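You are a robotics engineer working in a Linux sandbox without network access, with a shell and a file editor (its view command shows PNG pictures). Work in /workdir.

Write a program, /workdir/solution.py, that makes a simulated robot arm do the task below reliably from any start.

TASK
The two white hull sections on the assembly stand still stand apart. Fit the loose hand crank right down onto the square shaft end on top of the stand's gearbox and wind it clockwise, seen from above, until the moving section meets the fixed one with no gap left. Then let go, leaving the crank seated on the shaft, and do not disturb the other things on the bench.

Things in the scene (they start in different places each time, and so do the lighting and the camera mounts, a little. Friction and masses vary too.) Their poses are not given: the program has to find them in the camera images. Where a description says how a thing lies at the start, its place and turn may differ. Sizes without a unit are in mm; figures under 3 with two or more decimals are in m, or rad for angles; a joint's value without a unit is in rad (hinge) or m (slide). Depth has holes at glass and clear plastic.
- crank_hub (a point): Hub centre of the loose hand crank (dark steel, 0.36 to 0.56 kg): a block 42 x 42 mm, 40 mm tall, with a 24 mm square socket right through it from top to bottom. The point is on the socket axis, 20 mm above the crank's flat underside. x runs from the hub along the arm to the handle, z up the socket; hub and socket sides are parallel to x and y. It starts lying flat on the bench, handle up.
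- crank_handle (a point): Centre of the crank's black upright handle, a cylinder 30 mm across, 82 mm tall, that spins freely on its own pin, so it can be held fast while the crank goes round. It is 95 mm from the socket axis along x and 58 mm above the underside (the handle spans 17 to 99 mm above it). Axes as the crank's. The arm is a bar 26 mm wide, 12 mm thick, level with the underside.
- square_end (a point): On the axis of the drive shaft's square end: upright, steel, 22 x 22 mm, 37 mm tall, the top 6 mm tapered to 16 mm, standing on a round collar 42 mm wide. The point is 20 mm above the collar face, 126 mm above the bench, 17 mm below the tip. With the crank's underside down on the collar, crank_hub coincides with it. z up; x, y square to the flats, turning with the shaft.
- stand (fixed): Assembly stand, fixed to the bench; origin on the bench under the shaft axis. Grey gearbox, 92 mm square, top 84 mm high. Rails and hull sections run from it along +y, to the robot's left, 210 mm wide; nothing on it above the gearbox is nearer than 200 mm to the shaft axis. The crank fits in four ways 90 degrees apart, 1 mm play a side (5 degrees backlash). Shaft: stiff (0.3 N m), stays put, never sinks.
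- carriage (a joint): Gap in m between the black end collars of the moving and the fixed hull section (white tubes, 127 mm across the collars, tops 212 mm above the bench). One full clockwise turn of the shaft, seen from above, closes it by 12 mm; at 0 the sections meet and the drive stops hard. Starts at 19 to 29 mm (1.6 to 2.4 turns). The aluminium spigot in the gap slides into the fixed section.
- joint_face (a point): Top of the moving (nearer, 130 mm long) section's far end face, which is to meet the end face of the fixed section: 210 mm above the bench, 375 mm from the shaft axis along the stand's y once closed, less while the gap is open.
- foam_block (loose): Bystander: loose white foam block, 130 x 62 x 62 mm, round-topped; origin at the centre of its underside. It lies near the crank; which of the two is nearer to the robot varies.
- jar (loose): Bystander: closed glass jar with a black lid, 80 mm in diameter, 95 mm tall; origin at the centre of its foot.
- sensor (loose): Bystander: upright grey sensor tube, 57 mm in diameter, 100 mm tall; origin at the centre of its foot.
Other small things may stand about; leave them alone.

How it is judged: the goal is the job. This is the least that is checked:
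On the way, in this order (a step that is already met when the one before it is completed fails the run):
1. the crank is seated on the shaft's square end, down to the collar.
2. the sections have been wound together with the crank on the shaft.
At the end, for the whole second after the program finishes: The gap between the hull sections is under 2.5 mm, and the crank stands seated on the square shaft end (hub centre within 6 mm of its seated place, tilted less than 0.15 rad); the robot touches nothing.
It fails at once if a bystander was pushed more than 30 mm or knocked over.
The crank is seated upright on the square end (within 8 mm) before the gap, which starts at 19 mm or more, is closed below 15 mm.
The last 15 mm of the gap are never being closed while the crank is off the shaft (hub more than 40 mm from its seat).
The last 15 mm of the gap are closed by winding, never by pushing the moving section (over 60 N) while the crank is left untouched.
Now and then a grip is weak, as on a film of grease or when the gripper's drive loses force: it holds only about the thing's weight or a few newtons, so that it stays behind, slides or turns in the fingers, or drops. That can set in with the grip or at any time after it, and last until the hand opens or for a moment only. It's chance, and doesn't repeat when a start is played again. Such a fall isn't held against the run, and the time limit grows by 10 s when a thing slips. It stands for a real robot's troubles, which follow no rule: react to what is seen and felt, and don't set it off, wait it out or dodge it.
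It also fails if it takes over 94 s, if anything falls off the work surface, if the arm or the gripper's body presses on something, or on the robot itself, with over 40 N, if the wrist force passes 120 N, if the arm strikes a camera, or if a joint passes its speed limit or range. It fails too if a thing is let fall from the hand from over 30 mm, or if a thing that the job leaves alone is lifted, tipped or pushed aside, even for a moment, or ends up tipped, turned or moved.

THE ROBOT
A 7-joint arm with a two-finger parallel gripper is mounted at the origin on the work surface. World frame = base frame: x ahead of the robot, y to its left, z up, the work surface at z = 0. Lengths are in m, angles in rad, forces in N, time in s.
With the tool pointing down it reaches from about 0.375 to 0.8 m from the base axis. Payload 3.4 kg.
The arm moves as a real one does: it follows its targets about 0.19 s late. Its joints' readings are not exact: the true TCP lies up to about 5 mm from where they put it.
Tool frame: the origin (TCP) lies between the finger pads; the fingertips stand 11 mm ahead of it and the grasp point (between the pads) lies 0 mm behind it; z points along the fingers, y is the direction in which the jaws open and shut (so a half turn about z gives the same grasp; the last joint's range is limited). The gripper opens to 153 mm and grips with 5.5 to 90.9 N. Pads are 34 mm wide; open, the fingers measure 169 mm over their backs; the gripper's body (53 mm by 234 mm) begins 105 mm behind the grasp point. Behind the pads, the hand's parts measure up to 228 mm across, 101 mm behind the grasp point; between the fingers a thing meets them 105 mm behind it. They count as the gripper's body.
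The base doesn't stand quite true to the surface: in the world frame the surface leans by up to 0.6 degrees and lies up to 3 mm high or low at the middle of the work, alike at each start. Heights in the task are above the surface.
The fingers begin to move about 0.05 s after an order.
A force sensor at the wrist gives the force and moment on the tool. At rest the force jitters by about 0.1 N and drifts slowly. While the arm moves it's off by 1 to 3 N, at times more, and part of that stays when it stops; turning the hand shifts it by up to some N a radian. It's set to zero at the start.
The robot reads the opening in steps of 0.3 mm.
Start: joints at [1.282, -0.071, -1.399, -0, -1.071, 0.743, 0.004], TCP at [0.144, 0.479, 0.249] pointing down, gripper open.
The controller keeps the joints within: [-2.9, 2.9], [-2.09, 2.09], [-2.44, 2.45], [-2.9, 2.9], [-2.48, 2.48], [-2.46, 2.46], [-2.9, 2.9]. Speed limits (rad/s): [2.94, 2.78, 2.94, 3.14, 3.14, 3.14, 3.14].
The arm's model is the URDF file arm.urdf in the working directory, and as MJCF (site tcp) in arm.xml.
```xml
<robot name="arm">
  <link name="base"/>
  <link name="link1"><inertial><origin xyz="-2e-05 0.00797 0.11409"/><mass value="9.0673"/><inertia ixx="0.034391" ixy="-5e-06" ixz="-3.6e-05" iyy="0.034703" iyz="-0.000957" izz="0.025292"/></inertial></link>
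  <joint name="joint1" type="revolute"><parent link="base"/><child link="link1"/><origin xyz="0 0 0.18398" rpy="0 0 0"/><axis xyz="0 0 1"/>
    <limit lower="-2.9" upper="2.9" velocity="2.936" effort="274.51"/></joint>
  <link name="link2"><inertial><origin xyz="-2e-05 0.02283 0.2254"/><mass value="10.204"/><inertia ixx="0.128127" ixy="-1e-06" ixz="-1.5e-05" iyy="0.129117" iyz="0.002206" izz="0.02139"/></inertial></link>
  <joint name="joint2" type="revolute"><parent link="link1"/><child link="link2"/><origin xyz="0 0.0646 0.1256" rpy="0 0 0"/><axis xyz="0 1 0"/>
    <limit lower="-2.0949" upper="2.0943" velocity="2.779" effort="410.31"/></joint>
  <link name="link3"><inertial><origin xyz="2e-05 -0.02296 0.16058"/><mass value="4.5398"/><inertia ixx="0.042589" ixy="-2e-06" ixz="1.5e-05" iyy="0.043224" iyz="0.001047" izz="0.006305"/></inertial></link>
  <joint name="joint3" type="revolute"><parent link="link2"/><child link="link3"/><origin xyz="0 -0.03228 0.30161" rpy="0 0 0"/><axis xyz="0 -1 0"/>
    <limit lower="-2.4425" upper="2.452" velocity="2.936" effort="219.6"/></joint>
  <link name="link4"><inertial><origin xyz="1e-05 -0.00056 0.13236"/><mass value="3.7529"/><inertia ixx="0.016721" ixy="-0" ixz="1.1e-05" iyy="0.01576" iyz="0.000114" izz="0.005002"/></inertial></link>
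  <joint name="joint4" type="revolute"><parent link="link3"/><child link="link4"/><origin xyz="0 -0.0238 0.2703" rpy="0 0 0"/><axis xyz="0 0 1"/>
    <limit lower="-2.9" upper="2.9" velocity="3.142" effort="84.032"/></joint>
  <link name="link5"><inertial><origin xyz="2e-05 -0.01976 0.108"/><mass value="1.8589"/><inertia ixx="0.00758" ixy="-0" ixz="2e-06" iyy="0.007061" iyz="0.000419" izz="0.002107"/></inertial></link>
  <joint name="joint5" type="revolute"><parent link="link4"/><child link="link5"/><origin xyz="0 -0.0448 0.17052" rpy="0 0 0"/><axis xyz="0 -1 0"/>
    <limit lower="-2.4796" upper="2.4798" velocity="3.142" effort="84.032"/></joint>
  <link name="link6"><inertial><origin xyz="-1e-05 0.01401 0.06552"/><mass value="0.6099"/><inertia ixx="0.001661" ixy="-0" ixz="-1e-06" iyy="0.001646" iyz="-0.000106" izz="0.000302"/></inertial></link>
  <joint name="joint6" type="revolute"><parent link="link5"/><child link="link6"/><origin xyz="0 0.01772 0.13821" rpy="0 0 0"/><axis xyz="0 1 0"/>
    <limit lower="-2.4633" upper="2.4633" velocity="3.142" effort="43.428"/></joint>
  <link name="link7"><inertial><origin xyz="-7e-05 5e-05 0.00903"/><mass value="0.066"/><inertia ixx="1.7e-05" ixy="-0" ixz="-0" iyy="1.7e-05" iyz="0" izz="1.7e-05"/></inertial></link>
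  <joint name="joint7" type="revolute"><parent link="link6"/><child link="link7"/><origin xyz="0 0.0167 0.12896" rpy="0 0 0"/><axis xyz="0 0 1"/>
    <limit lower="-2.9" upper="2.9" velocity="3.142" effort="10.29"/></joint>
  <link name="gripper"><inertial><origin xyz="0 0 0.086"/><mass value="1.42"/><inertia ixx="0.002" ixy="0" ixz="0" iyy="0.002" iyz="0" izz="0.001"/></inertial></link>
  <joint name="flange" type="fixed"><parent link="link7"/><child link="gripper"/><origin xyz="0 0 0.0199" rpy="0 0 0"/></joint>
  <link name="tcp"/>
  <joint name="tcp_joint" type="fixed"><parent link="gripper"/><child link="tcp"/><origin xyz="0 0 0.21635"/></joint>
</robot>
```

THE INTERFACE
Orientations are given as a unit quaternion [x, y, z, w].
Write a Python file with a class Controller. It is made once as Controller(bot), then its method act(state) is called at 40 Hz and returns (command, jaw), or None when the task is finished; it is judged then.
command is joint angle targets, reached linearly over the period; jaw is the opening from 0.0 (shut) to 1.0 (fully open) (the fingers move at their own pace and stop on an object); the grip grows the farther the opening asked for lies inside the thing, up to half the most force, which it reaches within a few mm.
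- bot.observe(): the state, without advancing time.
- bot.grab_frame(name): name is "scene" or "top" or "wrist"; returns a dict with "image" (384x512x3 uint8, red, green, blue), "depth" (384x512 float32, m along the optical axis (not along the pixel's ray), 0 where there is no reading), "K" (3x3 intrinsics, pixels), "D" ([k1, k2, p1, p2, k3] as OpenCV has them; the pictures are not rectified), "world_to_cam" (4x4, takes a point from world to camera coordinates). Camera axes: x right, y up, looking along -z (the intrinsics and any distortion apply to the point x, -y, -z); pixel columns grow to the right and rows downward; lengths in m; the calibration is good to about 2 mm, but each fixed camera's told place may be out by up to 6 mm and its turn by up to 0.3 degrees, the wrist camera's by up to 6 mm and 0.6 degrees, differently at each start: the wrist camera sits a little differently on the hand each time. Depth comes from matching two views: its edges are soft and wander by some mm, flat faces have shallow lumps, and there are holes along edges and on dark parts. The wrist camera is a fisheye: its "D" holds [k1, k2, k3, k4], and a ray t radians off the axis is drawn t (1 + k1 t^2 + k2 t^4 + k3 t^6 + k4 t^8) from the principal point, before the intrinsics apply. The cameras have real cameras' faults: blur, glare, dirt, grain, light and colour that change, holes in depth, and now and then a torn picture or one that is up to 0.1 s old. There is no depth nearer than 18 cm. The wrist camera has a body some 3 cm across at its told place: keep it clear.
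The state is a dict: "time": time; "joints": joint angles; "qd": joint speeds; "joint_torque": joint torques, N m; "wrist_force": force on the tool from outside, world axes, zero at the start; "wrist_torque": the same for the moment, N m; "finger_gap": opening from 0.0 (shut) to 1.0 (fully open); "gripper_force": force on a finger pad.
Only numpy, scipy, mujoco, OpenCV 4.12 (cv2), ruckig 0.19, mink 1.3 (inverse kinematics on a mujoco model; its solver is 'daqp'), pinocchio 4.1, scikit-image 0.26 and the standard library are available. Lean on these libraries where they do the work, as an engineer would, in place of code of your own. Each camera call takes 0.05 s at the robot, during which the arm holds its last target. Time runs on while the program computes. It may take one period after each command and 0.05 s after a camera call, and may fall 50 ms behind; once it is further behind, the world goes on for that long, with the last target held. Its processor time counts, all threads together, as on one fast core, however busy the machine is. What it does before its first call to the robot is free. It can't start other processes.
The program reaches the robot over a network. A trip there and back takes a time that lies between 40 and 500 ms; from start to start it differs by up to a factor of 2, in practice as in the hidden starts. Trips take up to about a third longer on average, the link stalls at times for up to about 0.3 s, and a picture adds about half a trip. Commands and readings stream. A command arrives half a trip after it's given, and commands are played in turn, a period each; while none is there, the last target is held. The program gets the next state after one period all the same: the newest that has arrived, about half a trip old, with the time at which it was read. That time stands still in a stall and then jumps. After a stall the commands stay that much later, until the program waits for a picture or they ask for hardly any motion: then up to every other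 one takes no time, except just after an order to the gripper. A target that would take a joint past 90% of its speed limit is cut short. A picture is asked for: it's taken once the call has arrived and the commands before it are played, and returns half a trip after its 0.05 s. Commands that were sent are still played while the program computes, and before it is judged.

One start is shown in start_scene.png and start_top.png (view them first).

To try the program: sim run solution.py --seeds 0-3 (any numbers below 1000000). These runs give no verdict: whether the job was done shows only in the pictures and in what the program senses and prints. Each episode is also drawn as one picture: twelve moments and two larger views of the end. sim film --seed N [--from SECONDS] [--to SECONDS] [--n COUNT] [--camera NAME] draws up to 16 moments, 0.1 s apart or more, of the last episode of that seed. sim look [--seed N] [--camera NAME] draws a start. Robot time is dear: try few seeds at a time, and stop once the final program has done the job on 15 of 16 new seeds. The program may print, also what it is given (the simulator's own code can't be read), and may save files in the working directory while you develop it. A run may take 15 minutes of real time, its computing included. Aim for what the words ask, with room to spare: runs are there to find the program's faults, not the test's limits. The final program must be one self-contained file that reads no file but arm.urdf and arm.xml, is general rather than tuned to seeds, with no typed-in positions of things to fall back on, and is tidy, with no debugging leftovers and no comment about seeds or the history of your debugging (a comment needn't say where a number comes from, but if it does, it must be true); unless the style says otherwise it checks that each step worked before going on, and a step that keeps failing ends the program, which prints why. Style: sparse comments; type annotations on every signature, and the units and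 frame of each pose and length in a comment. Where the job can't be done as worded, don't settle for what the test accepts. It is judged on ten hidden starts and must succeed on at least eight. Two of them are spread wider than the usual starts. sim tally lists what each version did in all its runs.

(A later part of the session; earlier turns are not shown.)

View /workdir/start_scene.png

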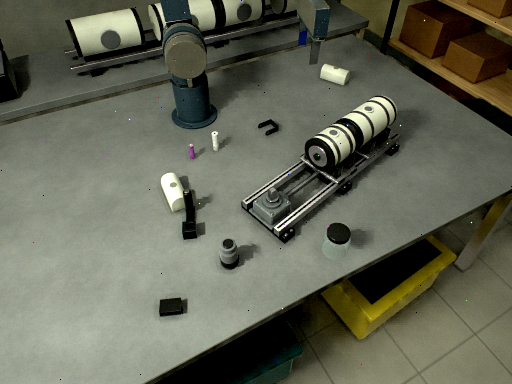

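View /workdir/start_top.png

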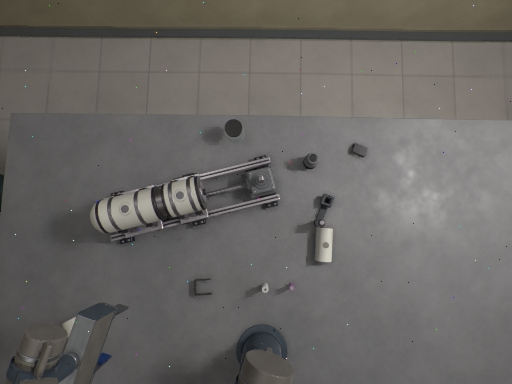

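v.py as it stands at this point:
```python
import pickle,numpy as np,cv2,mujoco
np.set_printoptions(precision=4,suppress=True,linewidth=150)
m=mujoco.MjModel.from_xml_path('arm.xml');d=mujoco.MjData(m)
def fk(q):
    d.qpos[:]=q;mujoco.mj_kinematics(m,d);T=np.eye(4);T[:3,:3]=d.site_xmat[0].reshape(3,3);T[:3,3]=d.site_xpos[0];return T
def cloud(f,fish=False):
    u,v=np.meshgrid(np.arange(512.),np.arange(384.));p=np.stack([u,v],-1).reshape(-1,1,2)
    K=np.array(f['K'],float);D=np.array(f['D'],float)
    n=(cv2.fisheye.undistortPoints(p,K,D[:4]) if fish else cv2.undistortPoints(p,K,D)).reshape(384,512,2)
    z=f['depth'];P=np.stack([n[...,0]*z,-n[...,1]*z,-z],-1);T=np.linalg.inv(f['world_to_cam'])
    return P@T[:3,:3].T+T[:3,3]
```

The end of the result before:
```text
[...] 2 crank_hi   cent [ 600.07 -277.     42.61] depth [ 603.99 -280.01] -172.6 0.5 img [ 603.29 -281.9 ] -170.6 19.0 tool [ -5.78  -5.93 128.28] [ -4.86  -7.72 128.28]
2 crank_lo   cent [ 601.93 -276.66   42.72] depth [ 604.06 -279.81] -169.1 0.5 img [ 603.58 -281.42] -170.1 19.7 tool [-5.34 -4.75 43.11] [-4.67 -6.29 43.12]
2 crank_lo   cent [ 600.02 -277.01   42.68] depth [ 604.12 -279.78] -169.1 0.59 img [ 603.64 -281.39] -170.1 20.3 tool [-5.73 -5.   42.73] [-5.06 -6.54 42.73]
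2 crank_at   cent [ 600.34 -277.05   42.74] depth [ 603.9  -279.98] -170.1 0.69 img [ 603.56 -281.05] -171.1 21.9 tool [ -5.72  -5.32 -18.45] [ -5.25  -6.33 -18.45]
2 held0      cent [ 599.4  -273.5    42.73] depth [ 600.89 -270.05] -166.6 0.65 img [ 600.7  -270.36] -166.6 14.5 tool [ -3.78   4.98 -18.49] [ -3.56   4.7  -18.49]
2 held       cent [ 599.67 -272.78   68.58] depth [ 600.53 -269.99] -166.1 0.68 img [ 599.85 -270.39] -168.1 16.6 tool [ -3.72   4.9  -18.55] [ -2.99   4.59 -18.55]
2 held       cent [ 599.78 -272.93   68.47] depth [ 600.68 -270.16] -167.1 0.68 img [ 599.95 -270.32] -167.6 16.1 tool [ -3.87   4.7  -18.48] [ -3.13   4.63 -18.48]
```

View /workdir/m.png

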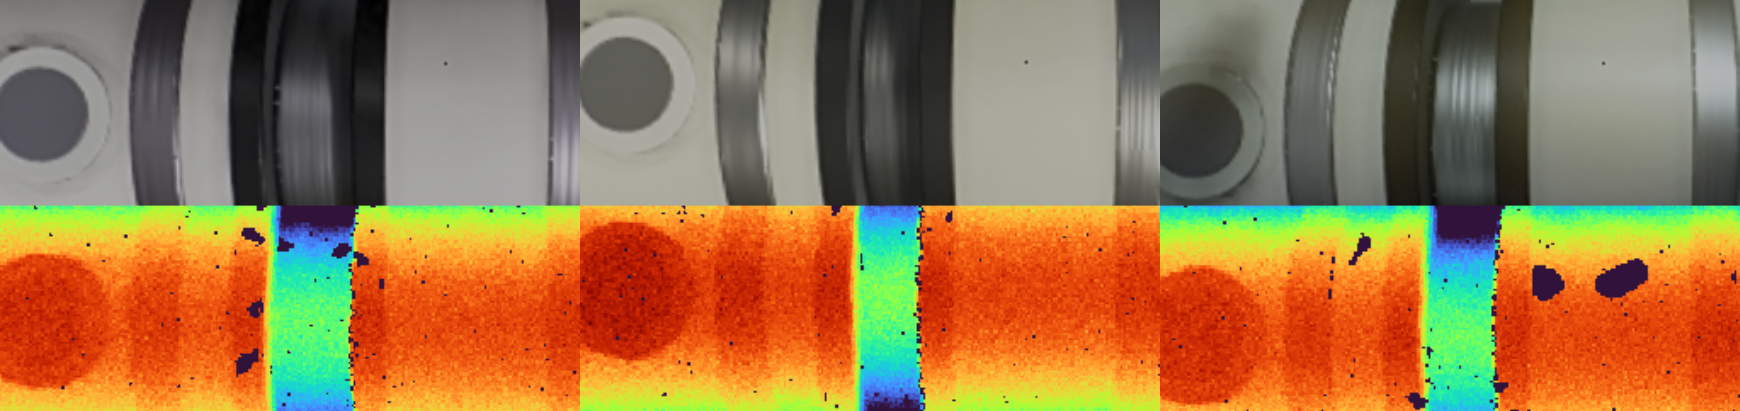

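```bash
cd /workdir; cat > t5.py <<'E'
from v import *
tiles=[]
for i in range(3):
    log,fr,info=pickle.load(open(f'data/e{i}.pkl','rb'))
    for t,f,st in fr:
        if t not in('gap','shaft_lo2','crank_lo','held'): continue
        T=fk(st['joints']);P=(cloud(f,True)[f['depth']>0]-T[:3,3])@T[:3,:3];g=st['finger_gap']*.153
        o=[]
        for sg in (-1,1):
            m=(abs(P[:,1]-sg*g/2)<.012)&(P[:,2]<.02)&(P[:,2]>-.02)&(abs(P[:,0])<.03);Q=P[m]
            if len(Q)<10: continue
            k=abs(Q[:,0])<.008
            o+=[len(Q),k.sum(),round(np.median(Q[k,1]-sg*g/2)*1000,1),np.percentile(Q[:,0],2).round(4),np.percentile(Q[:,2],98).round(4),'|']
        print(i,t,round(g*1000,1),*o)
E
python t5.py
```

```text
0 gap 153.0 878 385 -0.1 -0.0165 0.004 | 595 229 -0.0 -0.0167 0.0076 |
0 gap 153.0 894 391 0.1 -0.0166 0.004 | 568 196 0.0 -0.0169 0.0088 |
0 shaft_lo2 153.0 894 392 -0.5 -0.0174 0.0036 | 597 223 -0.2 -0.0176 0.0124 |
0 shaft_lo2 153.0 898 391 -0.2 -0.017 0.0046 | 466 186 -0.3 -0.0171 0.0095 |
0 crank_lo 74.9 462 159 0.2 -0.0173 0.0052 | 221 23 0.1 -0.0172 0.0158 |
0 crank_lo 74.9 467 157 -0.1 -0.0172 0.0041 | 248 31 -0.2 -0.0172 0.018 |
0 held 41.9 541 42 8.6 -0.0213 0.0158 | 616 51 -6.4 -0.0216 0.0155 |
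0 held 41.9 595 53 7.0 -0.0212 0.0158 | 633 60 -7.7 -0.0214 0.0144 |
1 gap 153.0 965 427 -1.4 -0.0119 0.0066 | 721 278 -1.4 -0.0128 0.0117 |
1 gap 153.0 954 431 -1.0 -0.0116 0.007 | 718 277 -0.9 -0.0124 0.0134 |
1 shaft_lo2 153.0 938 429 -1.5 -0.012 0.0069 | 715 283 -1.4 -0.0132 0.0127 |
1 shaft_lo2 153.0 960 427 -1.5 -0.012 0.0073 | 703 271 -1.2 -0.0129 0.0141 |
1 crank_lo 74.9 525 181 -1.0 -0.0127 0.0071 | 300 47 -1.0 -0.0131 0.0125 |
1 crank_lo 74.9 511 175 -0.9 -0.0126 0.0074 | 311 42 -1.0 -0.013 0.0146 |
1 held 41.9 1617 342 4.6 -0.0222 0.0156 | 1494 356 -6.0 -0.0221 0.014 |
1 held 41.9 1618 342 4.5 -0.0222 0.0151 | 1506 353 -6.0 -0.0223 0.0132 |
2 gap 153.0 876 381 3.5 -0.0147 0.0063 | 668 243 4.2 -0.014 0.014 |
2 gap 153.0 881 382 3.6 -0.0145 0.0055 | 674 250 4.1 -0.0141 0.0101 |
2 shaft_lo2 153.0 936 408 3.6 -0.0149 0.006 | 719 268 4.1 -0.0144 0.0116 |
2 shaft_lo2 153.0 942 419 3.7 -0.0148 0.0065 | 709 281 4.2 -0.0145 0.0094 |
2 crank_lo 74.9 309 52 4.2 -0.0145 0.0122 | 300 59 3.7 -0.0146 0.0149 |
2 crank_lo 74.9 299 53 4.1 -0.015 0.0105 | 288 56 3.7 -0.0147 0.0158 |
2 held 44.2 741 217 9.3 -0.0263 0.0123 | 1799 376 -1.4 -0.0237 0.0157 |
2 held 44.2 774 217 9.5 -0.0263 0.0119 | 1872 334 -1.4 -0.0235 0.0158 |
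```

```bash
cd /workdir; cat > solution.py <<'E'
"""Fit the hand crank on the stand's square shaft end and wind the hull sections together.

Units: m, rad, s, N. Points are in the world (robot base) frame unless noted.
A tool pose is [x, y, z, yaw]: the TCP, pointing down, and the heading of the tool's x axis.
A part pose is [x, y, z, yaw]: the centre of the part's top face, and the heading of its x axis.
"""
from __future__ import annotations

import math
from collections.abc import Callable, Generator, Sequence
from typing import Any

import cv2
import mink
import mujoco
import numpy as np
from ruckig import InputParameter, Ruckig, Trajectory
from scipy import ndimage

Array = np.ndarray
Command = tuple[Array, float]
Steps = Generator[Command, None, Any]

DT = 0.025  # s
UP = np.array([0.0, 0.0, 1.0])

# Gripper, m, tool frame.
JAW_SPAN = 0.153
PAD_HALF_WIDTH = 0.017

# Crank, m, crank frame; heights above its underside.
HUB_WIDTH = 0.042
HUB_HEIGHT = 0.040
SOCKET_WIDTH = 0.024
THROW = 0.095
HANDLE_WIDTH = 0.030
HANDLE_TOP = 0.099
HUB_GRASP = 0.025
HANDLE_GRASP = 0.058

# Stand, m, stand frame; heights above the bench.
TIP_HEIGHT = 0.143
TIP_WIDTH = 0.016
SQUARE_WIDTH = 0.022
SQUARE_LENGTH = 0.037
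TAPER_LENGTH = 0.006
JOINT_Y = 0.375
HULL_TOP = 0.212
HULL_COLLARS = 0.020  # both black end collars together, along y
LEAD = 0.012  # gap closed per turn

TRAVEL_HEIGHT = 0.255  # m above the bench: the fingertips clear everything


class Fault(Exception):
    """A step did not work."""


def wrap(angle: float, period: float = math.tau) -> float:
    return (angle + period / 2) % period - period / 2


def rot_z(angle: float) -> Array:
    c, s = math.cos(angle), math.sin(angle)
    return np.array([[c, -s, 0.0], [s, c, 0.0], [0.0, 0.0, 1.0]])


def heading(angle: float) -> Array:
    return rot_z(angle)[:, 0]


def deadband(value: Array, width: float) -> Array:
    return value - np.clip(value, -width, width)


def wrist_yaw(point: Array, yaw: float, period: float) -> float:
    """The tool yaw equal to yaw modulo period that keeps the last joint nearest mid-range at point."""
    middle = math.atan2(point[1], point[0]) - math.pi
    return middle + wrap(yaw - middle, period)


class Arm:
    def __init__(self) -> None:
        self.model = mujoco.MjModel.from_xml_path("arm.xml")
        self.data = mujoco.MjData(self.model)
        self.config = mink.Configuration(self.model)
        self.tool = mink.FrameTask("tcp", "site", position_cost=1.0, orientation_cost=0.5)
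        self.posture = mink.PostureTask(self.model, cost=[0, 0, 0, 0, 0.05, 0, 0])
        self.limits = [mink.ConfigurationLimit(self.model, min_distance_from_limits=0.03)]

    def forward(self, joints: Array) -> tuple[Array, Array]:
        """TCP position and tool axes."""
        self.data.qpos[:] = joints
        mujoco.mj_kinematics(self.model, self.data)
        return self.data.site_xpos[0].copy(), self.data.site_xmat[0].reshape(3, 3).copy()

    def inverse(self, pose: Array, joints: Array) -> Array:
        """Joints near the given ones for a tool pose; the spare joint straightens with reach."""
        axes = mink.SO3.from_matrix(rot_z(pose[3]) @ np.diag([1.0, -1.0, -1.0]))
        self.tool.set_target(mink.SE3.from_rotation_and_translation(axes, pose[:3]))
        rest = np.zeros(7)
        rest[4] = np.interp(math.hypot(*pose[:2]), [0.5, 0.85], [-1.07, -0.4])
        self.posture.set_target(rest)
        self.config.update(joints)
        for _ in range(2):
            change = mink.solve_ik(self.config, [self.tool, self.posture], 1.0, "daqp",
                                   damping=1e-6, limits=self.limits)
            self.config.integrate_inplace(change, 1.0)
        return self.config.q


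class View:
    """One picture, with a world point for every pixel (NaN where there is no depth)."""

    ray_cache: dict[bytes, Array] = {}

    def __init__(self, frame: dict[str, Any], fisheye: bool, place_error: Array | float = 0.0) -> None:
        self.K, self.D = np.array(frame["K"], float), np.array(frame["D"], float)
        to_world = np.linalg.inv(frame["world_to_cam"])
        self.axes = to_world[:3, :3] * [1.0, -1.0, -1.0]
        self.place = to_world[:3, 3] - place_error
        self.grey = cv2.cvtColor(frame["image"], cv2.COLOR_RGB2GRAY).astype(np.float32)
        depth = np.where(frame["depth"] > 0, frame["depth"], np.nan)
        self.points = (self.rays(fisheye) * depth[..., None]) @ self.axes.T + self.place
        self.cloud = self.points[frame["depth"] > 0]

    def rays(self, fisheye: bool) -> Array:
        key = self.K.tobytes()
        if key not in self.ray_cache:
            rows, cols = self.grey.shape
            pixels = np.mgrid[:cols, :rows].T.reshape(-1, 1, 2).astype(float)
            flat = (cv2.fisheye.undistortPoints(pixels, self.K, self.D[:4]) if fisheye
                    else cv2.undistortPoints(pixels, self.K, self.D))
            self.ray_cache[key] = np.dstack([flat.reshape(rows, cols, 2), np.ones((rows, cols))])
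        return self.ray_cache[key]

    def rectify(self, layer: Array, pose: Array, xs: Array, ys: Array) -> Array:
        """Resample a wrist picture layer on a level grid xs by ys (m, frame of the part pose)."""
        axes = rot_z(pose[3])
        grid = pose[:3] + xs[:, None, None] * axes[:, 0] + ys[None, :, None] * axes[:, 1]
        seen = (grid - self.place) @ self.axes
        pixels = cv2.fisheye.distortPoints((seen[..., :2] / seen[..., 2:]).reshape(-1, 1, 2), self.K, self.D[:4])
        pixels = pixels.reshape(len(xs), len(ys), 2).astype(np.float32)
        return cv2.remap(layer.astype(np.float32), pixels, None, cv2.INTER_LINEAR)


# Shapes are probes (x, y, lowest, highest): m in the part's frame, heights above the bench.
Probe = tuple[float, float, float, float]


def ring(x: float, radius: float, count: int, low: float, high: float) -> list[Probe]:
    return [(x + radius * math.cos(a), radius * math.sin(a), low, high)
            for a in np.arange(count) * math.tau / count]


def lattice(xs: Sequence[float], ys: Sequence[float], low: float, high: float) -> list[Probe]:
    return [(x, y, low, high) for x in xs for y in ys]


# The first probe of each shape is the one searched for.
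CRANK_SHAPE = np.array(
    [(THROW, 0.0, 0.08, 0.112)]
    + ring(THROW, 0.007, 10, 0.075, 0.112) + ring(THROW, 0.03, 8, -0.02, 0.07)
    + ring(0.0, 0.017, 16, 0.024, 0.05) + ring(0.0, 0.037, 12, -0.02, 0.022)
    + lattice((0.035, 0.045, 0.055, 0.065), (-0.005, 0.005), 0.005, 0.025)
    + lattice((0.04, 0.06), (-0.026, 0.026), -0.02, 0.008))
STAND_SHAPE = np.array(
    [(0.0, 0.0, 0.12, 0.16)]
    + ring(0.0, 0.005, 6, 0.12, 0.16) + ring(0.0, 0.02, 8, 0.09, 0.125)
    + lattice((-0.036, 0.036), (-0.036, 0.0, 0.036), 0.07, 0.1)
    + lattice((0.0,), (0.1, 0.14, 0.18), 0.04, 0.08)
    + lattice((-0.035, 0.035), (0.1, 0.14, 0.18), -0.02, 0.04)
    + lattice((-0.035, 0.0, 0.035), (0.27, 0.32, 0.42, 0.47, 0.52), 0.18, 0.225)
    + lattice((-0.085, 0.085), (0.27, 0.32, 0.42, 0.47, 0.52), -0.02, 0.14))


class HeightMap:
    """Heights above the bench over the arm's reach, from the fixed cameras."""

    CELL = 0.004  # m
    CORNER = np.array([0.1, -0.8])  # m, world
    SIZE = (215, 425)

    def __init__(self, views: Sequence[View]) -> None:
        self.heights = np.full(self.SIZE, np.nan)
        for view in views:
            cells = np.floor((view.cloud[:, :2] - self.CORNER) / self.CELL).astype(int)
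            keep = np.all((cells >= 0) & (cells < self.SIZE), axis=1) & (np.abs(view.cloud[:, 2] - 0.1) < 0.135)
            points = view.cloud[keep]
            self.plane = self.fit_bench(points[::7])
            np.fmax.at(self.heights, tuple(cells[keep].T), points[:, 2] - self.bench(points))

    @staticmethod
    def fit_bench(points: Array) -> Array:
        terms = np.c_[points[:, :2], np.ones(len(points))]
        near = np.abs(points[:, 2]) < 0.025
        for band in (0.012, 0.008, 0.005):
            plane = np.linalg.lstsq(terms[near], points[near, 2], rcond=None)[0]
            near = np.abs(points[:, 2] - terms @ plane) < band
        return plane

    def bench(self, points: Array) -> Array:
        """World z of the bench under the points."""
        return points[..., :2] @ self.plane[:2] + self.plane[2]

    def agreement(self, shape: Array, spots: Array, yaws: Array) -> Array:
        """Share of the probes that fit, per yaw and per spot (world xy) of the first probe."""
        scores = []
        for yaw in yaws:
            probes = spots[:, None] + (shape[:, :2] - shape[0, :2]) @ rot_z(yaw)[:2, :2].T
            cells = np.clip(((probes - self.CORNER) / self.CELL).astype(int), 0, np.array(self.SIZE) - 1)
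            found = self.heights[cells[..., 0], cells[..., 1]]
            scores.append((((found > shape[:, 2]) & (found < shape[:, 3])) + 0.5 * np.isnan(found)).mean(axis=1))
        return np.array(scores)

    def find(self, shape: Array, top: float, name: str) -> Array:
        """Part pose of the best match, for a top face that far above the bench."""
        cells = np.argwhere((self.heights > shape[0, 2]) & (self.heights < shape[0, 3]))
        spots = (cells[cells.sum(axis=1) % 2 == 0] + 0.5) * self.CELL + self.CORNER
        if len(spots) == 0:
            raise Fault(f"the {name} is not to be seen")
        yaws = np.radians(np.arange(0, 360, 6))
        scores = self.agreement(shape, spots, yaws)
        best_yaw, best_spot = np.unravel_index(scores.argmax(), scores.shape)
        spots = spots[best_spot] + np.mgrid[-4:5, -4:5].reshape(2, -1).T * 0.002
        yaws = yaws[best_yaw] + np.radians(np.arange(-8, 9))
        scores = self.agreement(shape, spots, yaws)
        if scores.max() < 0.8:
            raise Fault(f"the {name} is not to be seen standing on the bench")
        weights = np.exp((scores - scores.max()) / 0.02)
        weights /= weights.sum()
        yaw = weights.sum(axis=1) @ yaws
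        origin = weights.sum(axis=0) @ spots - rot_z(yaw)[:2, :2] @ shape[0, :2]
        return np.r_[origin, self.bench(origin) + top, yaw]


def fit_squares(view: View, layers: Sequence[tuple[Array, Sequence[float]]], pose: Array, turns: Array) -> Array:
    """Shift and turn a part pose until concentric squares lie on edges; layers pair a picture with their widths."""
    step, half = 0.0004, 80  # m, cells
    axis = np.arange(-half, half + 1) * step
    shifts = np.arange(-14, 15)
    patches = [view.rectify(layer, pose, axis, axis) for layer, _ in layers]
    best_score, best = -1.0, pose
    for turn in turns:
        warp = cv2.getRotationMatrix2D((half, half), -math.degrees(turn), 1.0)
        scores = np.zeros((2, len(shifts)))
        for patch, (_, widths) in zip(patches, layers):
            patch = cv2.warpAffine(patch, warp, patch.shape, borderMode=cv2.BORDER_REPLICATE)
            for width in widths:
                edge = round(width / 2 / step)
                span = slice(half - int(0.8 * edge), half + int(0.8 * edge) + 1)
                profiles = np.array([patch[:, span].mean(axis=1), patch[span].mean(axis=0)])
                slopes = np.abs(ndimage.gaussian_filter1d(profiles, 1.3, order=1))
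                scores += np.sqrt(slopes[:, half - edge + shifts] * slopes[:, half + edge + shifts])
        if scores.max(axis=1).sum() > best_score:
            best_score = scores.max(axis=1).sum()
            yaw = pose[3] + turn
            best = np.r_[pose[:3] + rot_z(yaw)[:, :2] @ (shifts[scores.argmax(axis=1)] * step), yaw]
    return best


def top_face(view: View, guess: Array, radius: float, least: int) -> tuple[Array, Array]:
    """Points and plane (dz/dx, dz/dy, z at guess) of the largest near-level face close to a part pose."""
    near = view.cloud[np.abs(view.cloud[:, 2] - guess[2]) < 0.016]
    near = near[np.linalg.norm(near[:, :2] - guess[:2], axis=1) < radius]
    counts, edges = np.histogram(near[:, 2], guess[2] + np.arange(-8, 9) * 0.002)
    terms = np.c_[near[:, :2] - guess[:2], np.ones(len(near))]
    plane = np.array([0.0, 0.0, edges[counts.argmax()] + 0.001])
    for band in (0.002, 0.0015, 0.001, 0.001):
        on = np.abs(near[:, 2] - terms @ plane) < band
        if on.sum() < least:
            raise Fault("the face looked for is not there")
        plane = np.linalg.lstsq(terms[on], near[on, 2], rcond=None)[0]
    return near[on], plane


def raised(view: View, level: float) -> Array:
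    """Layer that is 1 above a world z, 0 below it, and leans to 0 where there is no depth."""
    height = view.points[..., 2]
    return np.where(np.isnan(height), 0.3, height > level)


def find_shaft(view: View, guess: Array) -> Array:
    """Part pose of the shaft's tip; the yaw is good modulo a quarter turn."""
    face, _ = top_face(view, guess, 0.03, 120)
    pose = np.r_[face.mean(axis=0), guess[3]]
    outline = (raised(view, pose[2] - 1.5 * TAPER_LENGTH), [SQUARE_WIDTH + 0.001])
    pose = fit_squares(view, [outline], pose, np.radians(np.arange(-45, 45, 3)))
    return fit_squares(view, [(view.grey, [TIP_WIDTH])], pose, np.radians(np.arange(-12, 12.1, 0.5)))


def find_hub(view: View, guess: Array) -> Array:
    """Part pose of the hub, then the slope (dz/dx, dz/dy) of its top."""
    face, plane = top_face(view, guess, 0.042, 300)
    pose = np.r_[np.percentile(face, [3, 97], axis=0).mean(axis=0), guess[3]]
    outline = (raised(view, pose[2] - 0.004), [HUB_WIDTH + 0.001, SOCKET_WIDTH - 0.001])
    pose = fit_squares(view, [outline], pose, np.radians(np.arange(-20, 21, 2)))
    shading = (np.log(view.grey + 10.0), [HUB_WIDTH, SOCKET_WIDTH + 0.001])
    pose = fit_squares(view, [outline, shading], pose, np.radians(np.arange(-4, 4.1, 0.5)))
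    pose[2] = (pose[:2] - guess[:2]) @ plane[:2] + plane[2]
    return np.r_[pose, plane[:2]]


def find_gap(view: View, joint: Array) -> Array:
    """Gap between the hull sections, from the black band at joint (part pose of the fixed end face's top)."""
    local = (view.cloud - joint[:3]) @ rot_z(joint[3])
    tube = local[(np.abs(local[:, 1] - 0.035) < 0.012) & (np.abs(local[:, 0]) < 0.05) & (np.abs(local[:, 2]) < 0.03)]
    if len(tube) < 300:
        raise Fault("the fixed hull section is not in view")
    ridge = np.median(tube[tube[:, 2] > np.percentile(tube[:, 2], 90) - 0.003, 0])
    top = np.median(tube[np.abs(tube[:, 0] - ridge) < 0.008, 2]) + 0.002
    pose = np.r_[joint[:3] + rot_z(joint[3]) @ [ridge, 0.0, top], joint[3]]
    step = 0.0002  # m
    xs, ys = np.arange(-8, 9) * 0.001, np.arange(-0.06, 0.03, step)
    sunk = view.rectify(view.points[..., 2] < pose[2] - 0.006, pose, xs, ys)
    rough = (np.percentile(sunk, 75, axis=0) > 0.5).sum() * step
    slope = ndimage.gaussian_filter1d(np.median(view.rectify(view.grey, pose, xs, ys), axis=0), 3, order=1)
    gaps = ys[None, :] - ys[:, None] - HULL_COLLARS
    plausible = (np.abs(gaps - rough - 0.001) < 0.005) & (ys[None, :] > -0.008)
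    scores = np.clip(-slope, 0, None)[:, None] * np.clip(slope, 0, None)[None, :] * plausible
    return np.array([gaps.flat[scores.argmax()]])


def find_mount_error(view: View, tcp: Array, axes: Array, opening: float) -> Array:
    """How far off (m, tool frame) the wrist camera puts the open finger pads, across the tool axis."""
    local = (view.cloud - tcp) @ axes
    local = local[(np.abs(local[:, 2]) < 0.02) & (np.abs(local[:, 0]) < 0.03)]
    errors = []
    for side in (-opening / 2, opening / 2):
        pad = local[np.abs(local[:, 1] - side) < 0.016]
        middle = pad[np.abs(pad[:, 0]) < 0.008]
        if len(middle) > 30:
            errors.append([np.percentile(pad[:, 0], 2) + PAD_HALF_WIDTH, np.median(middle[:, 1]) - side, 0.0])
    if not errors:
        raise Fault("the finger pads are not in view")
    return np.mean(errors, axis=0)


class Robot:
    """Motions and measurements; each is a generator of commands."""

    def __init__(self, bot: Any) -> None:
        self.arm = Arm()
        self.bot = bot
        self.state = bot.observe()
        self.joints = np.array(self.state["joints"])
        tcp, axes = self.arm.forward(self.joints)
        self.pose = np.r_[tcp, math.atan2(axes[1, 0], axes[0, 0])]  # tool pose last commanded
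        self.opening = JAW_SPAN  # m, last commanded
        self.mount_error = np.zeros(3)  # m, tool frame
        self.force_zero = np.zeros(3)

    def tcp(self) -> Array:
        return self.arm.forward(self.state["joints"])[0]

    def force(self) -> Array:
        return self.state["wrist_force"] - self.force_zero

    def finger_gap(self) -> float:
        return self.state["finger_gap"] * JAW_SPAN

    def step(self, pose: Array) -> Steps:
        self.pose = np.array(pose)
        self.joints = self.arm.inverse(self.pose, self.joints)
        yield self.joints, self.opening / JAW_SPAN

    def wait(self, seconds: float) -> Steps:
        for _ in range(round(seconds / DT)):
            yield self.joints, self.opening / JAW_SPAN

    def move(self, point: Array, yaw: float, speed: float = 0.45) -> Steps:
        request = InputParameter(4)
        request.current_position = self.pose
        request.target_position = np.r_[point, yaw]
        request.max_velocity = [speed] * 3 + [1.8]
        request.max_acceleration = [min(1.2, 4 * speed)] * 3 + [5.0]
        request.max_jerk = [min(8.0, 25 * speed)] * 3 + [30.0]
        path = Trajectory(4)
        Ruckig(4).calculate(request, path)
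        for tick in range(1, math.ceil(path.duration / DT) + 1):
            yield from self.step(path.at_time(min(tick * DT, path.duration))[0])

    def move_to_height(self, z: float, speed: float = 0.45) -> Steps:
        yield from self.move(np.r_[self.pose[:2], z], self.pose[3], speed)

    def settle(self) -> Steps:
        calm = 0
        for _ in range(50):
            yield from self.wait(DT)
            arrived = np.abs(self.state["joints"] - self.joints).max() < 0.003
            calm = calm + 1 if arrived and np.abs(self.state["qd"]).max() < 0.015 else 0
            if calm == 4:
                return

    def zero_force(self) -> Steps:
        readings = []
        for _ in range(5):
            yield from self.wait(DT)
            readings.append(self.state["wrist_force"])
        self.force_zero = np.mean(readings, axis=0)

    def open_to(self, opening: float) -> Steps:
        self.opening = opening
        for _ in range(80):
            yield from self.wait(DT)
            if abs(self.finger_gap() - opening) < 0.003:
                return
        raise Fault("the fingers do not open")

    def grip(self, width: float, squeeze: float) -> Steps:
        """Close on a thing of that width, asking for an opening smaller by squeeze (m)."""
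        self.opening = width - squeeze
        firm = 0
        for _ in range(60):
            yield from self.wait(DT)
            firm = firm + 1 if self.state["gripper_force"] > 3.0 else 0
            if firm == 8:
                break
        if not self.holds(width):
            raise Fault(f"the fingers closed to {self.finger_gap() * 1000:.1f} mm, not {width * 1000:.0f} mm")

    def holds(self, width: float) -> bool:
        return abs(self.finger_gap() - width) < 0.003 and self.state["gripper_force"] > 1.0

    def wrist_view(self) -> View:
        frame = self.bot.grab_frame("wrist")
        self.state = self.bot.observe()
        return View(frame, True, self.arm.forward(self.state["joints"])[1] @ self.mount_error)

    def measure(self, finder: Callable[[View], Array], tolerance: Sequence[float], name: str) -> Steps:
        """Mean of two wrist camera findings that agree."""
        yield from self.settle()
        findings: list[Array] = []
        reason = "the pictures disagree"
        for _ in range(5):
            try:
                finding = finder(self.wrist_view())
            except Fault as fault:
                reason = str(fault)
                continue
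            for earlier in findings:
                if np.all(np.abs(finding - earlier) < tolerance):
                    return (finding + earlier) / 2
            findings.append(finding)
        raise Fault(f"cannot measure the {name}: {reason}")

    def calibrate_camera(self) -> Steps:
        def finder(view: View) -> Array:
            return find_mount_error(view, *self.arm.forward(self.state["joints"]), self.finger_gap())

        self.mount_error = yield from self.measure(finder, [0.002] * 3, "finger pads")


class Controller:
    def __init__(self, bot: Any) -> None:
        self.robot = Robot(bot)
        self.home = self.robot.pose.copy()  # tool pose out of the top camera's way
        self.stand = np.zeros(4)  # part pose: shaft tip, stand's yaw
        self.shaft = np.zeros(4)  # part pose: shaft tip, yaw of the tool when it fits the crank
        self.hub = np.zeros(4)  # part pose
        self.axis = np.zeros(3)  # TCP when it is on the shaft axis, level with the collar face
        self.angle = 0.0  # the seated crank's heading, unwrapped
        self.job = self.run()

    def act(self, state: dict[str, Any]) -> Command | None:
        self.robot.state = state
        return next(self.job, None)

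    def report(self, text: str) -> None:
        print(f"{self.robot.state['time']:5.1f} s  {text}")

    def run(self) -> Steps:
        try:
            bench = self.survey()
            self.stand = bench.find(STAND_SHAPE, TIP_HEIGHT, "stand")
            self.hub = bench.find(CRANK_SHAPE, HUB_HEIGHT, "crank")
            gap = yield from self.measure_gap(True)
            yield from self.measure_shaft()
            yield from self.pick_crank()
            yield from self.fit_crank()
            yield from self.check_seated()
            yield from self.take_handle()
            yield from self.wind(self.angle - gap / LEAD * math.tau)
            yield from self.let_go()
            yield from self.check_seated()
            gap = yield from self.measure_gap(False)
        except Fault as fault:
            self.report(f"giving up: {fault}")

    def survey(self) -> HeightMap:
        return HeightMap([View(self.robot.bot.grab_frame("top"), False) for _ in range(2)])

    def height(self, above_bench: float) -> float:
        return self.stand[2] - TIP_HEIGHT + above_bench

    def hover(self, target: Array, yaw: float, clearance: float) -> Steps:
        """Go that far above a point, with the wrist camera looking nearly straight down on it."""
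        yield from self.robot.move(target[:3] + clearance * UP + 0.055 * heading(yaw), yaw)

    def measure_gap(self, calibrate: bool) -> Steps:
        robot = self.robot
        joint = self.stand + np.r_[rot_z(self.stand[3]) @ [0.0, JOINT_Y, HULL_TOP - TIP_HEIGHT], 0.0]
        yaw = wrist_yaw(joint, self.stand[3], math.pi)
        yield from self.hover(joint[:3] + 0.015 * heading(yaw + math.pi / 2), yaw, TRAVEL_HEIGHT - HULL_TOP)
        if calibrate:
            yield from robot.calibrate_camera()
        (gap,) = yield from robot.measure(lambda view: find_gap(view, joint), [0.0007], "gap")
        self.report(f"gap {gap * 1000:.1f} mm")
        return gap

    def measure_shaft(self) -> Steps:
        """Measure the square end with the tool turned as it will be for the fit, so that errors cancel."""
        robot = self.robot
        self.shaft = np.r_[self.stand[:3], wrist_yaw(self.stand, self.stand[3], math.pi)]
        for clearance in (TRAVEL_HEIGHT - TIP_HEIGHT, 0.03):
            yield from self.hover(self.shaft, self.shaft[3], clearance)

            def finder(view: View) -> Array:
                pose = find_shaft(view, self.shaft)
                return np.r_[pose[:3], self.shaft[3] + wrap(pose[3] - self.shaft[3], math.pi / 2)]

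            self.shaft = yield from robot.measure(finder, [0.001, 0.001, 0.001, 0.04], "square end")
        self.report(f"shaft {self.shaft}")

    def measure_hub(self, guess: Array) -> Steps:
        """Part pose of the hub and its tilt."""
        tolerance = [0.0015, 0.0015, 0.0015, 0.05, 0.04, 0.04]
        found = yield from self.robot.measure(lambda view: find_hub(view, guess), tolerance, "hub")
        return found[:4], math.atan(math.hypot(*found[4:]))

    def pick_crank(self) -> Steps:
        robot = self.robot
        robot.opening = HUB_WIDTH + 0.04
        yaw = wrist_yaw(self.hub, self.hub[3], math.pi)
        yield from robot.move(np.r_[self.hub[:2], self.height(0.18)], yaw)
        yield from robot.move_to_height(self.hub[2] + 0.05)
        self.hub, tilt = yield from self.measure_hub(self.hub)
        self.report(f"hub {self.hub} tilt {tilt:.3f}")
        robot.opening = HUB_WIDTH + 0.014
        yaw = wrist_yaw(self.hub, self.hub[3], math.pi)
        yield from robot.move(self.hub[:3] + 0.025 * UP, yaw, 0.2)
        yield from robot.move_to_height(self.hub[2] - HUB_HEIGHT + HUB_GRASP, 0.1)
        yield from robot.settle()
        yield from robot.zero_force()
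        yield from robot.grip(HUB_WIDTH, 0.012)
        self.held = self.hub - robot.pose  # hub's part pose less the tool pose, with the tool at self.held_yaw
        self.held_yaw = yaw
        yield from robot.move_to_height(robot.pose[2] + 0.02, 0.15)
        yield from self.check_held()

    def check_held(self) -> Steps:
        robot = self.robot
        guess = robot.pose + np.r_[rot_z(robot.pose[3] - self.held_yaw) @ self.held[:3], self.held[3]]
        hub, tilt = yield from self.measure_hub(guess)
        self.report(f"held {(hub - guess) * 1000} tilt {tilt:.3f} force {robot.force()} gap {robot.finger_gap():.4f}")
        self.held = hub - np.r_[robot.tcp(), robot.pose[3]]
        self.held_yaw = robot.pose[3]
        if tilt > 0.06 or hub[2] < guess[2] - 0.005:
            raise Fault("the crank has slipped in the fingers")

    def fit_pose(self) -> Array:
        """Tool pose that puts the held crank's underside level with the tip, square with it."""
        yaw = self.shaft[3] - wrap(self.held[3], math.pi / 2)
        return np.r_[self.shaft[:3] + HUB_HEIGHT * UP - rot_z(yaw - self.held_yaw) @ self.held[:3], yaw]

    def fit_crank(self) -> Steps:
        robot = self.robot
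        entry = self.fit_pose()
        yield from robot.move_to_height(entry[2] + 0.02, 0.35)
        yield from robot.move(entry[:3] + 0.02 * UP, entry[3], 0.35)
        yield from robot.move_to_height(entry[2] + 0.005, 0.15)
        yield from self.check_held()
        entry = self.fit_pose()
        yield from robot.move(entry[:3] + 0.002 * UP, entry[3], 0.05)
        yield from robot.settle()
        yield from robot.zero_force()
        depth = yield from self.press_down(entry[2])
        self.report(f"depth {depth * 1000:.1f} shift {(robot.pose - entry) * 1000}")
        self.angle = robot.pose[3] + self.held[3]
        self.axis = robot.tcp() + self.held[:3] - HUB_HEIGHT * UP
        yield from robot.open_to(HUB_WIDTH + 0.03)

    def press_down(self, tip_level: float) -> Steps:
        """Lower the crank, giving way sideways, until it is stopped; returns the depth (m) below TCP z tip_level."""
        robot = self.robot
        for _ in range(round(8.0 / DT)):
            force, tcp = robot.force(), robot.tcp()
            depth = tip_level - robot.pose[2]
            if force[2] > 12.0 or depth > SQUARE_LENGTH + 0.004:
                break
            free = TAPER_LENGTH + 0.003 < depth < SQUARE_LENGTH - 0.004
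            speed = 0.02 if free else 0.006
            if tcp[2] - robot.pose[2] > 0.45 * speed + 0.001 and not TAPER_LENGTH + 0.003 < depth < SQUARE_LENGTH - 0.004:
                speed = 0.0
            give = np.clip(0.0003 * deadband(force[:2], 1.5), -0.004, 0.004)
            yield from robot.step(robot.pose + np.r_[give, -speed, 0.0] * DT)
        yield from robot.move_to_height(robot.tcp()[2], 0.1)
        return tip_level - robot.pose[2]

    def check_seated(self) -> Steps:
        robot = self.robot
        seat = np.r_[self.shaft[:3] + (HUB_HEIGHT - SQUARE_LENGTH) * UP, self.angle]
        yield from robot.move_to_height(self.axis[2] + HANDLE_TOP + 0.03)
        yield from robot.move(np.r_[seat[:2], robot.pose[2]], robot.pose[3])
        hub, tilt = yield from self.measure_hub(seat)
        self.report(f"seat {(hub - seat) * 1000} tilt {tilt:.3f}")
        self.angle = hub[3]

    def take_handle(self) -> Steps:
        robot = self.robot
        robot.opening = HANDLE_WIDTH + 0.035
        grasp = self.axis + THROW * heading(self.angle) + HANDLE_GRASP * UP
        yield from robot.move(np.r_[grasp[:2], robot.pose[2]], robot.pose[3])
        yield from robot.move_to_height(grasp[2], 0.2)
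        yield from robot.settle()
        yield from robot.zero_force()
        yield from robot.grip(HANDLE_WIDTH, 0.002)

    def wind(self, expected: float) -> Steps:
        """Turn the crank clockwise until the drive stops, slowly from just before the expected heading on."""
        robot = self.robot
        fast, creep, ramp = 1.0, 0.18, 1.5  # rad/s, rad/s, rad/s^2
        centre = robot.pose[:3] - THROW * heading(self.angle)
        angle, rate = self.angle, 0.0
        while angle > expected - 1.2:
            arm = robot.tcp() - centre
            self.angle = angle + wrap(math.atan2(arm[1], arm[0]) - angle)
            outward, force = heading(self.angle), robot.force()
            drag = force @ heading(self.angle + math.pi / 2)
            if not robot.holds(HANDLE_WIDTH):
                raise Fault("the handle has slipped from the fingers")
            if drag > 22.0:
                break
            spare = max(angle - expected - 0.55, 0.0)
            rate = min(rate + ramp * DT, fast, math.sqrt(creep ** 2 + ramp * spare))
            angle -= rate * DT
            give = 0.0002 * deadband(force @ outward, 2.0) * outward + 0.0001 * deadband(force[2] - 1.0, 3.0) * UP
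            centre += np.clip(give, -0.008, 0.008) * DT
            yield from robot.step(np.r_[centre + THROW * heading(angle), robot.pose[3]])
        self.report(f"stop {math.degrees(expected - self.angle):.1f} deg past expected, centre {(centre - self.axis) * 1000}")
        yield from robot.step(np.r_[centre + THROW * heading(self.angle), robot.pose[3]])
        yield from robot.wait(0.4)

    def let_go(self) -> Steps:
        yield from self.robot.open_to(HANDLE_WIDTH + 0.035)
E
cat > dev_tail.py <<'E'


import pickle, time, sys
_Base = Controller
class _Bot:
    def __init__(s, bot, frames): s.b = bot; s.frames = frames; s.tag = ''
    def observe(s): return s.b.observe()
    def grab_frame(s, n):
        f = s.b.grab_frame(n); s.frames.append((s.tag(), n, f, s.b.observe())); return f
class Controller(_Base):
    def __init__(s, bot):
        np.set_printoptions(precision=4, suppress=True, linewidth=160)
        s.log = []; s.frames = []; b = _Bot(bot, s.frames); b.tag = s.stack; s.name = f'data/run_{time.time_ns()%10**10}.pkl'; print(s.name)
        super().__init__(b)
    def stack(s):
        f = sys._getframe(); n = []
        while f: n.append(f.f_code.co_name); f = f.f_back
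        return '/'.join(x for x in n[::-1] if hasattr(_Base, x) and x not in ('act', 'run'))
    def act(s, st):
        out = super().act(st); g = s.job; n = []
        while g is not None and g.gi_frame: n.append(g.gi_code.co_name); g = g.gi_yieldfrom
        r = s.robot; s.log.append(('/'.join(n[1:]), dict(st), r.pose.copy(), r.force_zero.copy(), r.opening))
        if out is None or len(s.log) % 1200 == 0:
            pickle.dump((s.log, s.frames if out is None else [], dict(stand=s.stand, shaft=s.shaft, axis=s.axis, mount=r.mount_error)), open(s.name, 'wb'))
        return out
E
cat > t6.py <<'E'
from solution import *
import pickle,time
np.set_printoptions(precision=4,suppress=True,linewidth=170)
A=Arm()
for i in range(3):
    log,fr,info=pickle.load(open(f'data/e{i}.pkl','rb'));s=info['s'];c=info['c']
    for t,f,st in fr:
        t0=time.process_time();V=View(f,True)
        if t=='gap': r=find_gap(V,np.r_[s[:2]+.375*heading(s[2]+math.pi/2)[:2],.212,s[2]]),find_mount_error(V,*A.forward(st['joints']),.153)
        elif t.startswith('shaft'): r=find_shaft(V,np.r_[s[:2],.143,s[2]])
        else: r=find_hub(V,np.r_[c[:2],.066 if t=='held' else .04,c[2]])
        print(i,t,r,round(time.process_time()-t0,3))
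E
python t6.py
```

```text
0 gap (array([0.0256]), array([ 0.0004, -0.    ,  0.    ])) 0.137
0 gap (array([0.0256]), array([0.0002, 0.0001, 0.    ])) 0.146
0 shaft_hi [ 0.6279 -0.1596  0.1472  0.0732] 0.156
0 shaft_lo [ 0.6277 -0.1594  0.1471  0.0819] 0.147
0 shaft_lo [ 0.6276 -0.1594  0.1472  0.0732] 0.056
0 shaft_lo2 [ 0.6274 -0.1595  0.1474  0.0819] 0.049
0 shaft_lo2 [ 0.6272 -0.1595  0.1474  0.0732] 0.049
0 crank_hi [ 0.5739 -0.3898  0.0447 -2.5021 -0.0034 -0.0037] 0.05
0 crank_lo [ 0.5732 -0.389   0.0448 -2.5021 -0.0023 -0.0106] 0.056
0 crank_lo [ 0.5733 -0.3891  0.0448 -2.5021 -0.0042 -0.0105] 0.081
0 crank_at [ 0.5734 -0.3891  0.0449 -2.5021 -0.0015 -0.0085] 0.102
0 held0 [ 0.5731 -0.3888  0.0449 -2.5021 -0.0009 -0.0078] 0.113
0 held [ 0.5727 -0.3886  0.0707 -2.5021 -0.0008 -0.0063] 0.091
0 held [ 0.5731 -0.3886  0.0706 -2.5021 -0.0018 -0.0014] 0.082
1 gap (array([0.02]), array([ 0.0046, -0.0014,  0.    ])) 0.078
1 gap (array([0.02]), array([ 0.005 , -0.0009,  0.    ])) 0.142
1 shaft_hi [ 0.5087 -0.1261  0.1436  0.3859] 0.32
1 shaft_lo [ 0.508  -0.1253  0.1435  0.4033] 0.15
1 shaft_lo [ 0.5083 -0.1251  0.1436  0.3859] 0.091
1 shaft_lo2 [ 0.508  -0.125   0.144   0.3946] 0.099
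1 shaft_lo2 [ 0.5078 -0.125   0.1439  0.3859] 0.1
1 crank_hi [ 0.3385 -0.3133  0.0413  1.0843 -0.003  -0.0002] 0.092
1 crank_lo [ 0.3385 -0.3131  0.0415  1.0494  0.0017 -0.0083] 0.098
1 crank_lo [ 0.3383 -0.313   0.0414  1.0494 -0.002  -0.006 ] 0.085
1 crank_at [ 0.3386 -0.3126  0.0416  1.0843 -0.0026 -0.008 ] 0.049
1 held0 [ 0.3391 -0.3131  0.0415  1.0494 -0.0035 -0.0082] 0.049
1 held [ 0.339  -0.3131  0.0673  1.0494 -0.005  -0.0122] 0.047
1 held [ 0.3389 -0.313   0.0673  1.0494 -0.0067 -0.0115] 0.048
2 gap (array([0.0224]), array([0.0026, 0.0038, 0.    ])) 0.063
2 gap (array([0.0224]), array([0.0027, 0.0039, 0.    ])) 0.096
2 shaft_hi [ 0.469   0.0934  0.1453 -0.0967] 0.206
2 shaft_lo [ 0.4685  0.0932  0.1451 -0.0793] 0.203
2 shaft_lo [ 0.4685  0.0934  0.1451 -0.0967] 0.046
2 shaft_lo2 [ 0.4683  0.0935  0.1454 -0.088 ] 0.048
2 shaft_lo2 [ 0.4683  0.0934  0.1456 -0.0967] 0.046
2 crank_hi [ 0.6044 -0.2814  0.0427 -3.0208 -0.0036 -0.0084] 0.047
2 crank_lo [ 0.604  -0.2811  0.0428 -2.9772  0.0013 -0.0032] 0.044
2 crank_lo [ 0.6043 -0.2813  0.0427 -2.9859  0.0005 -0.0051] 0.085
2 crank_at [ 0.6039 -0.281   0.0428 -2.9772  0.0024 -0.0045] 0.05
2 held0 [ 0.6012 -0.2703  0.0427 -2.9074 -0.0013 -0.0067] 0.051
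2 held [ 0.6008 -0.2703  0.0686 -2.9161  0.0081 -0.0083] 0.051
2 held [ 0.6007 -0.2702  0.0684 -2.9161  0.0112 -0.0078] 0.052
```

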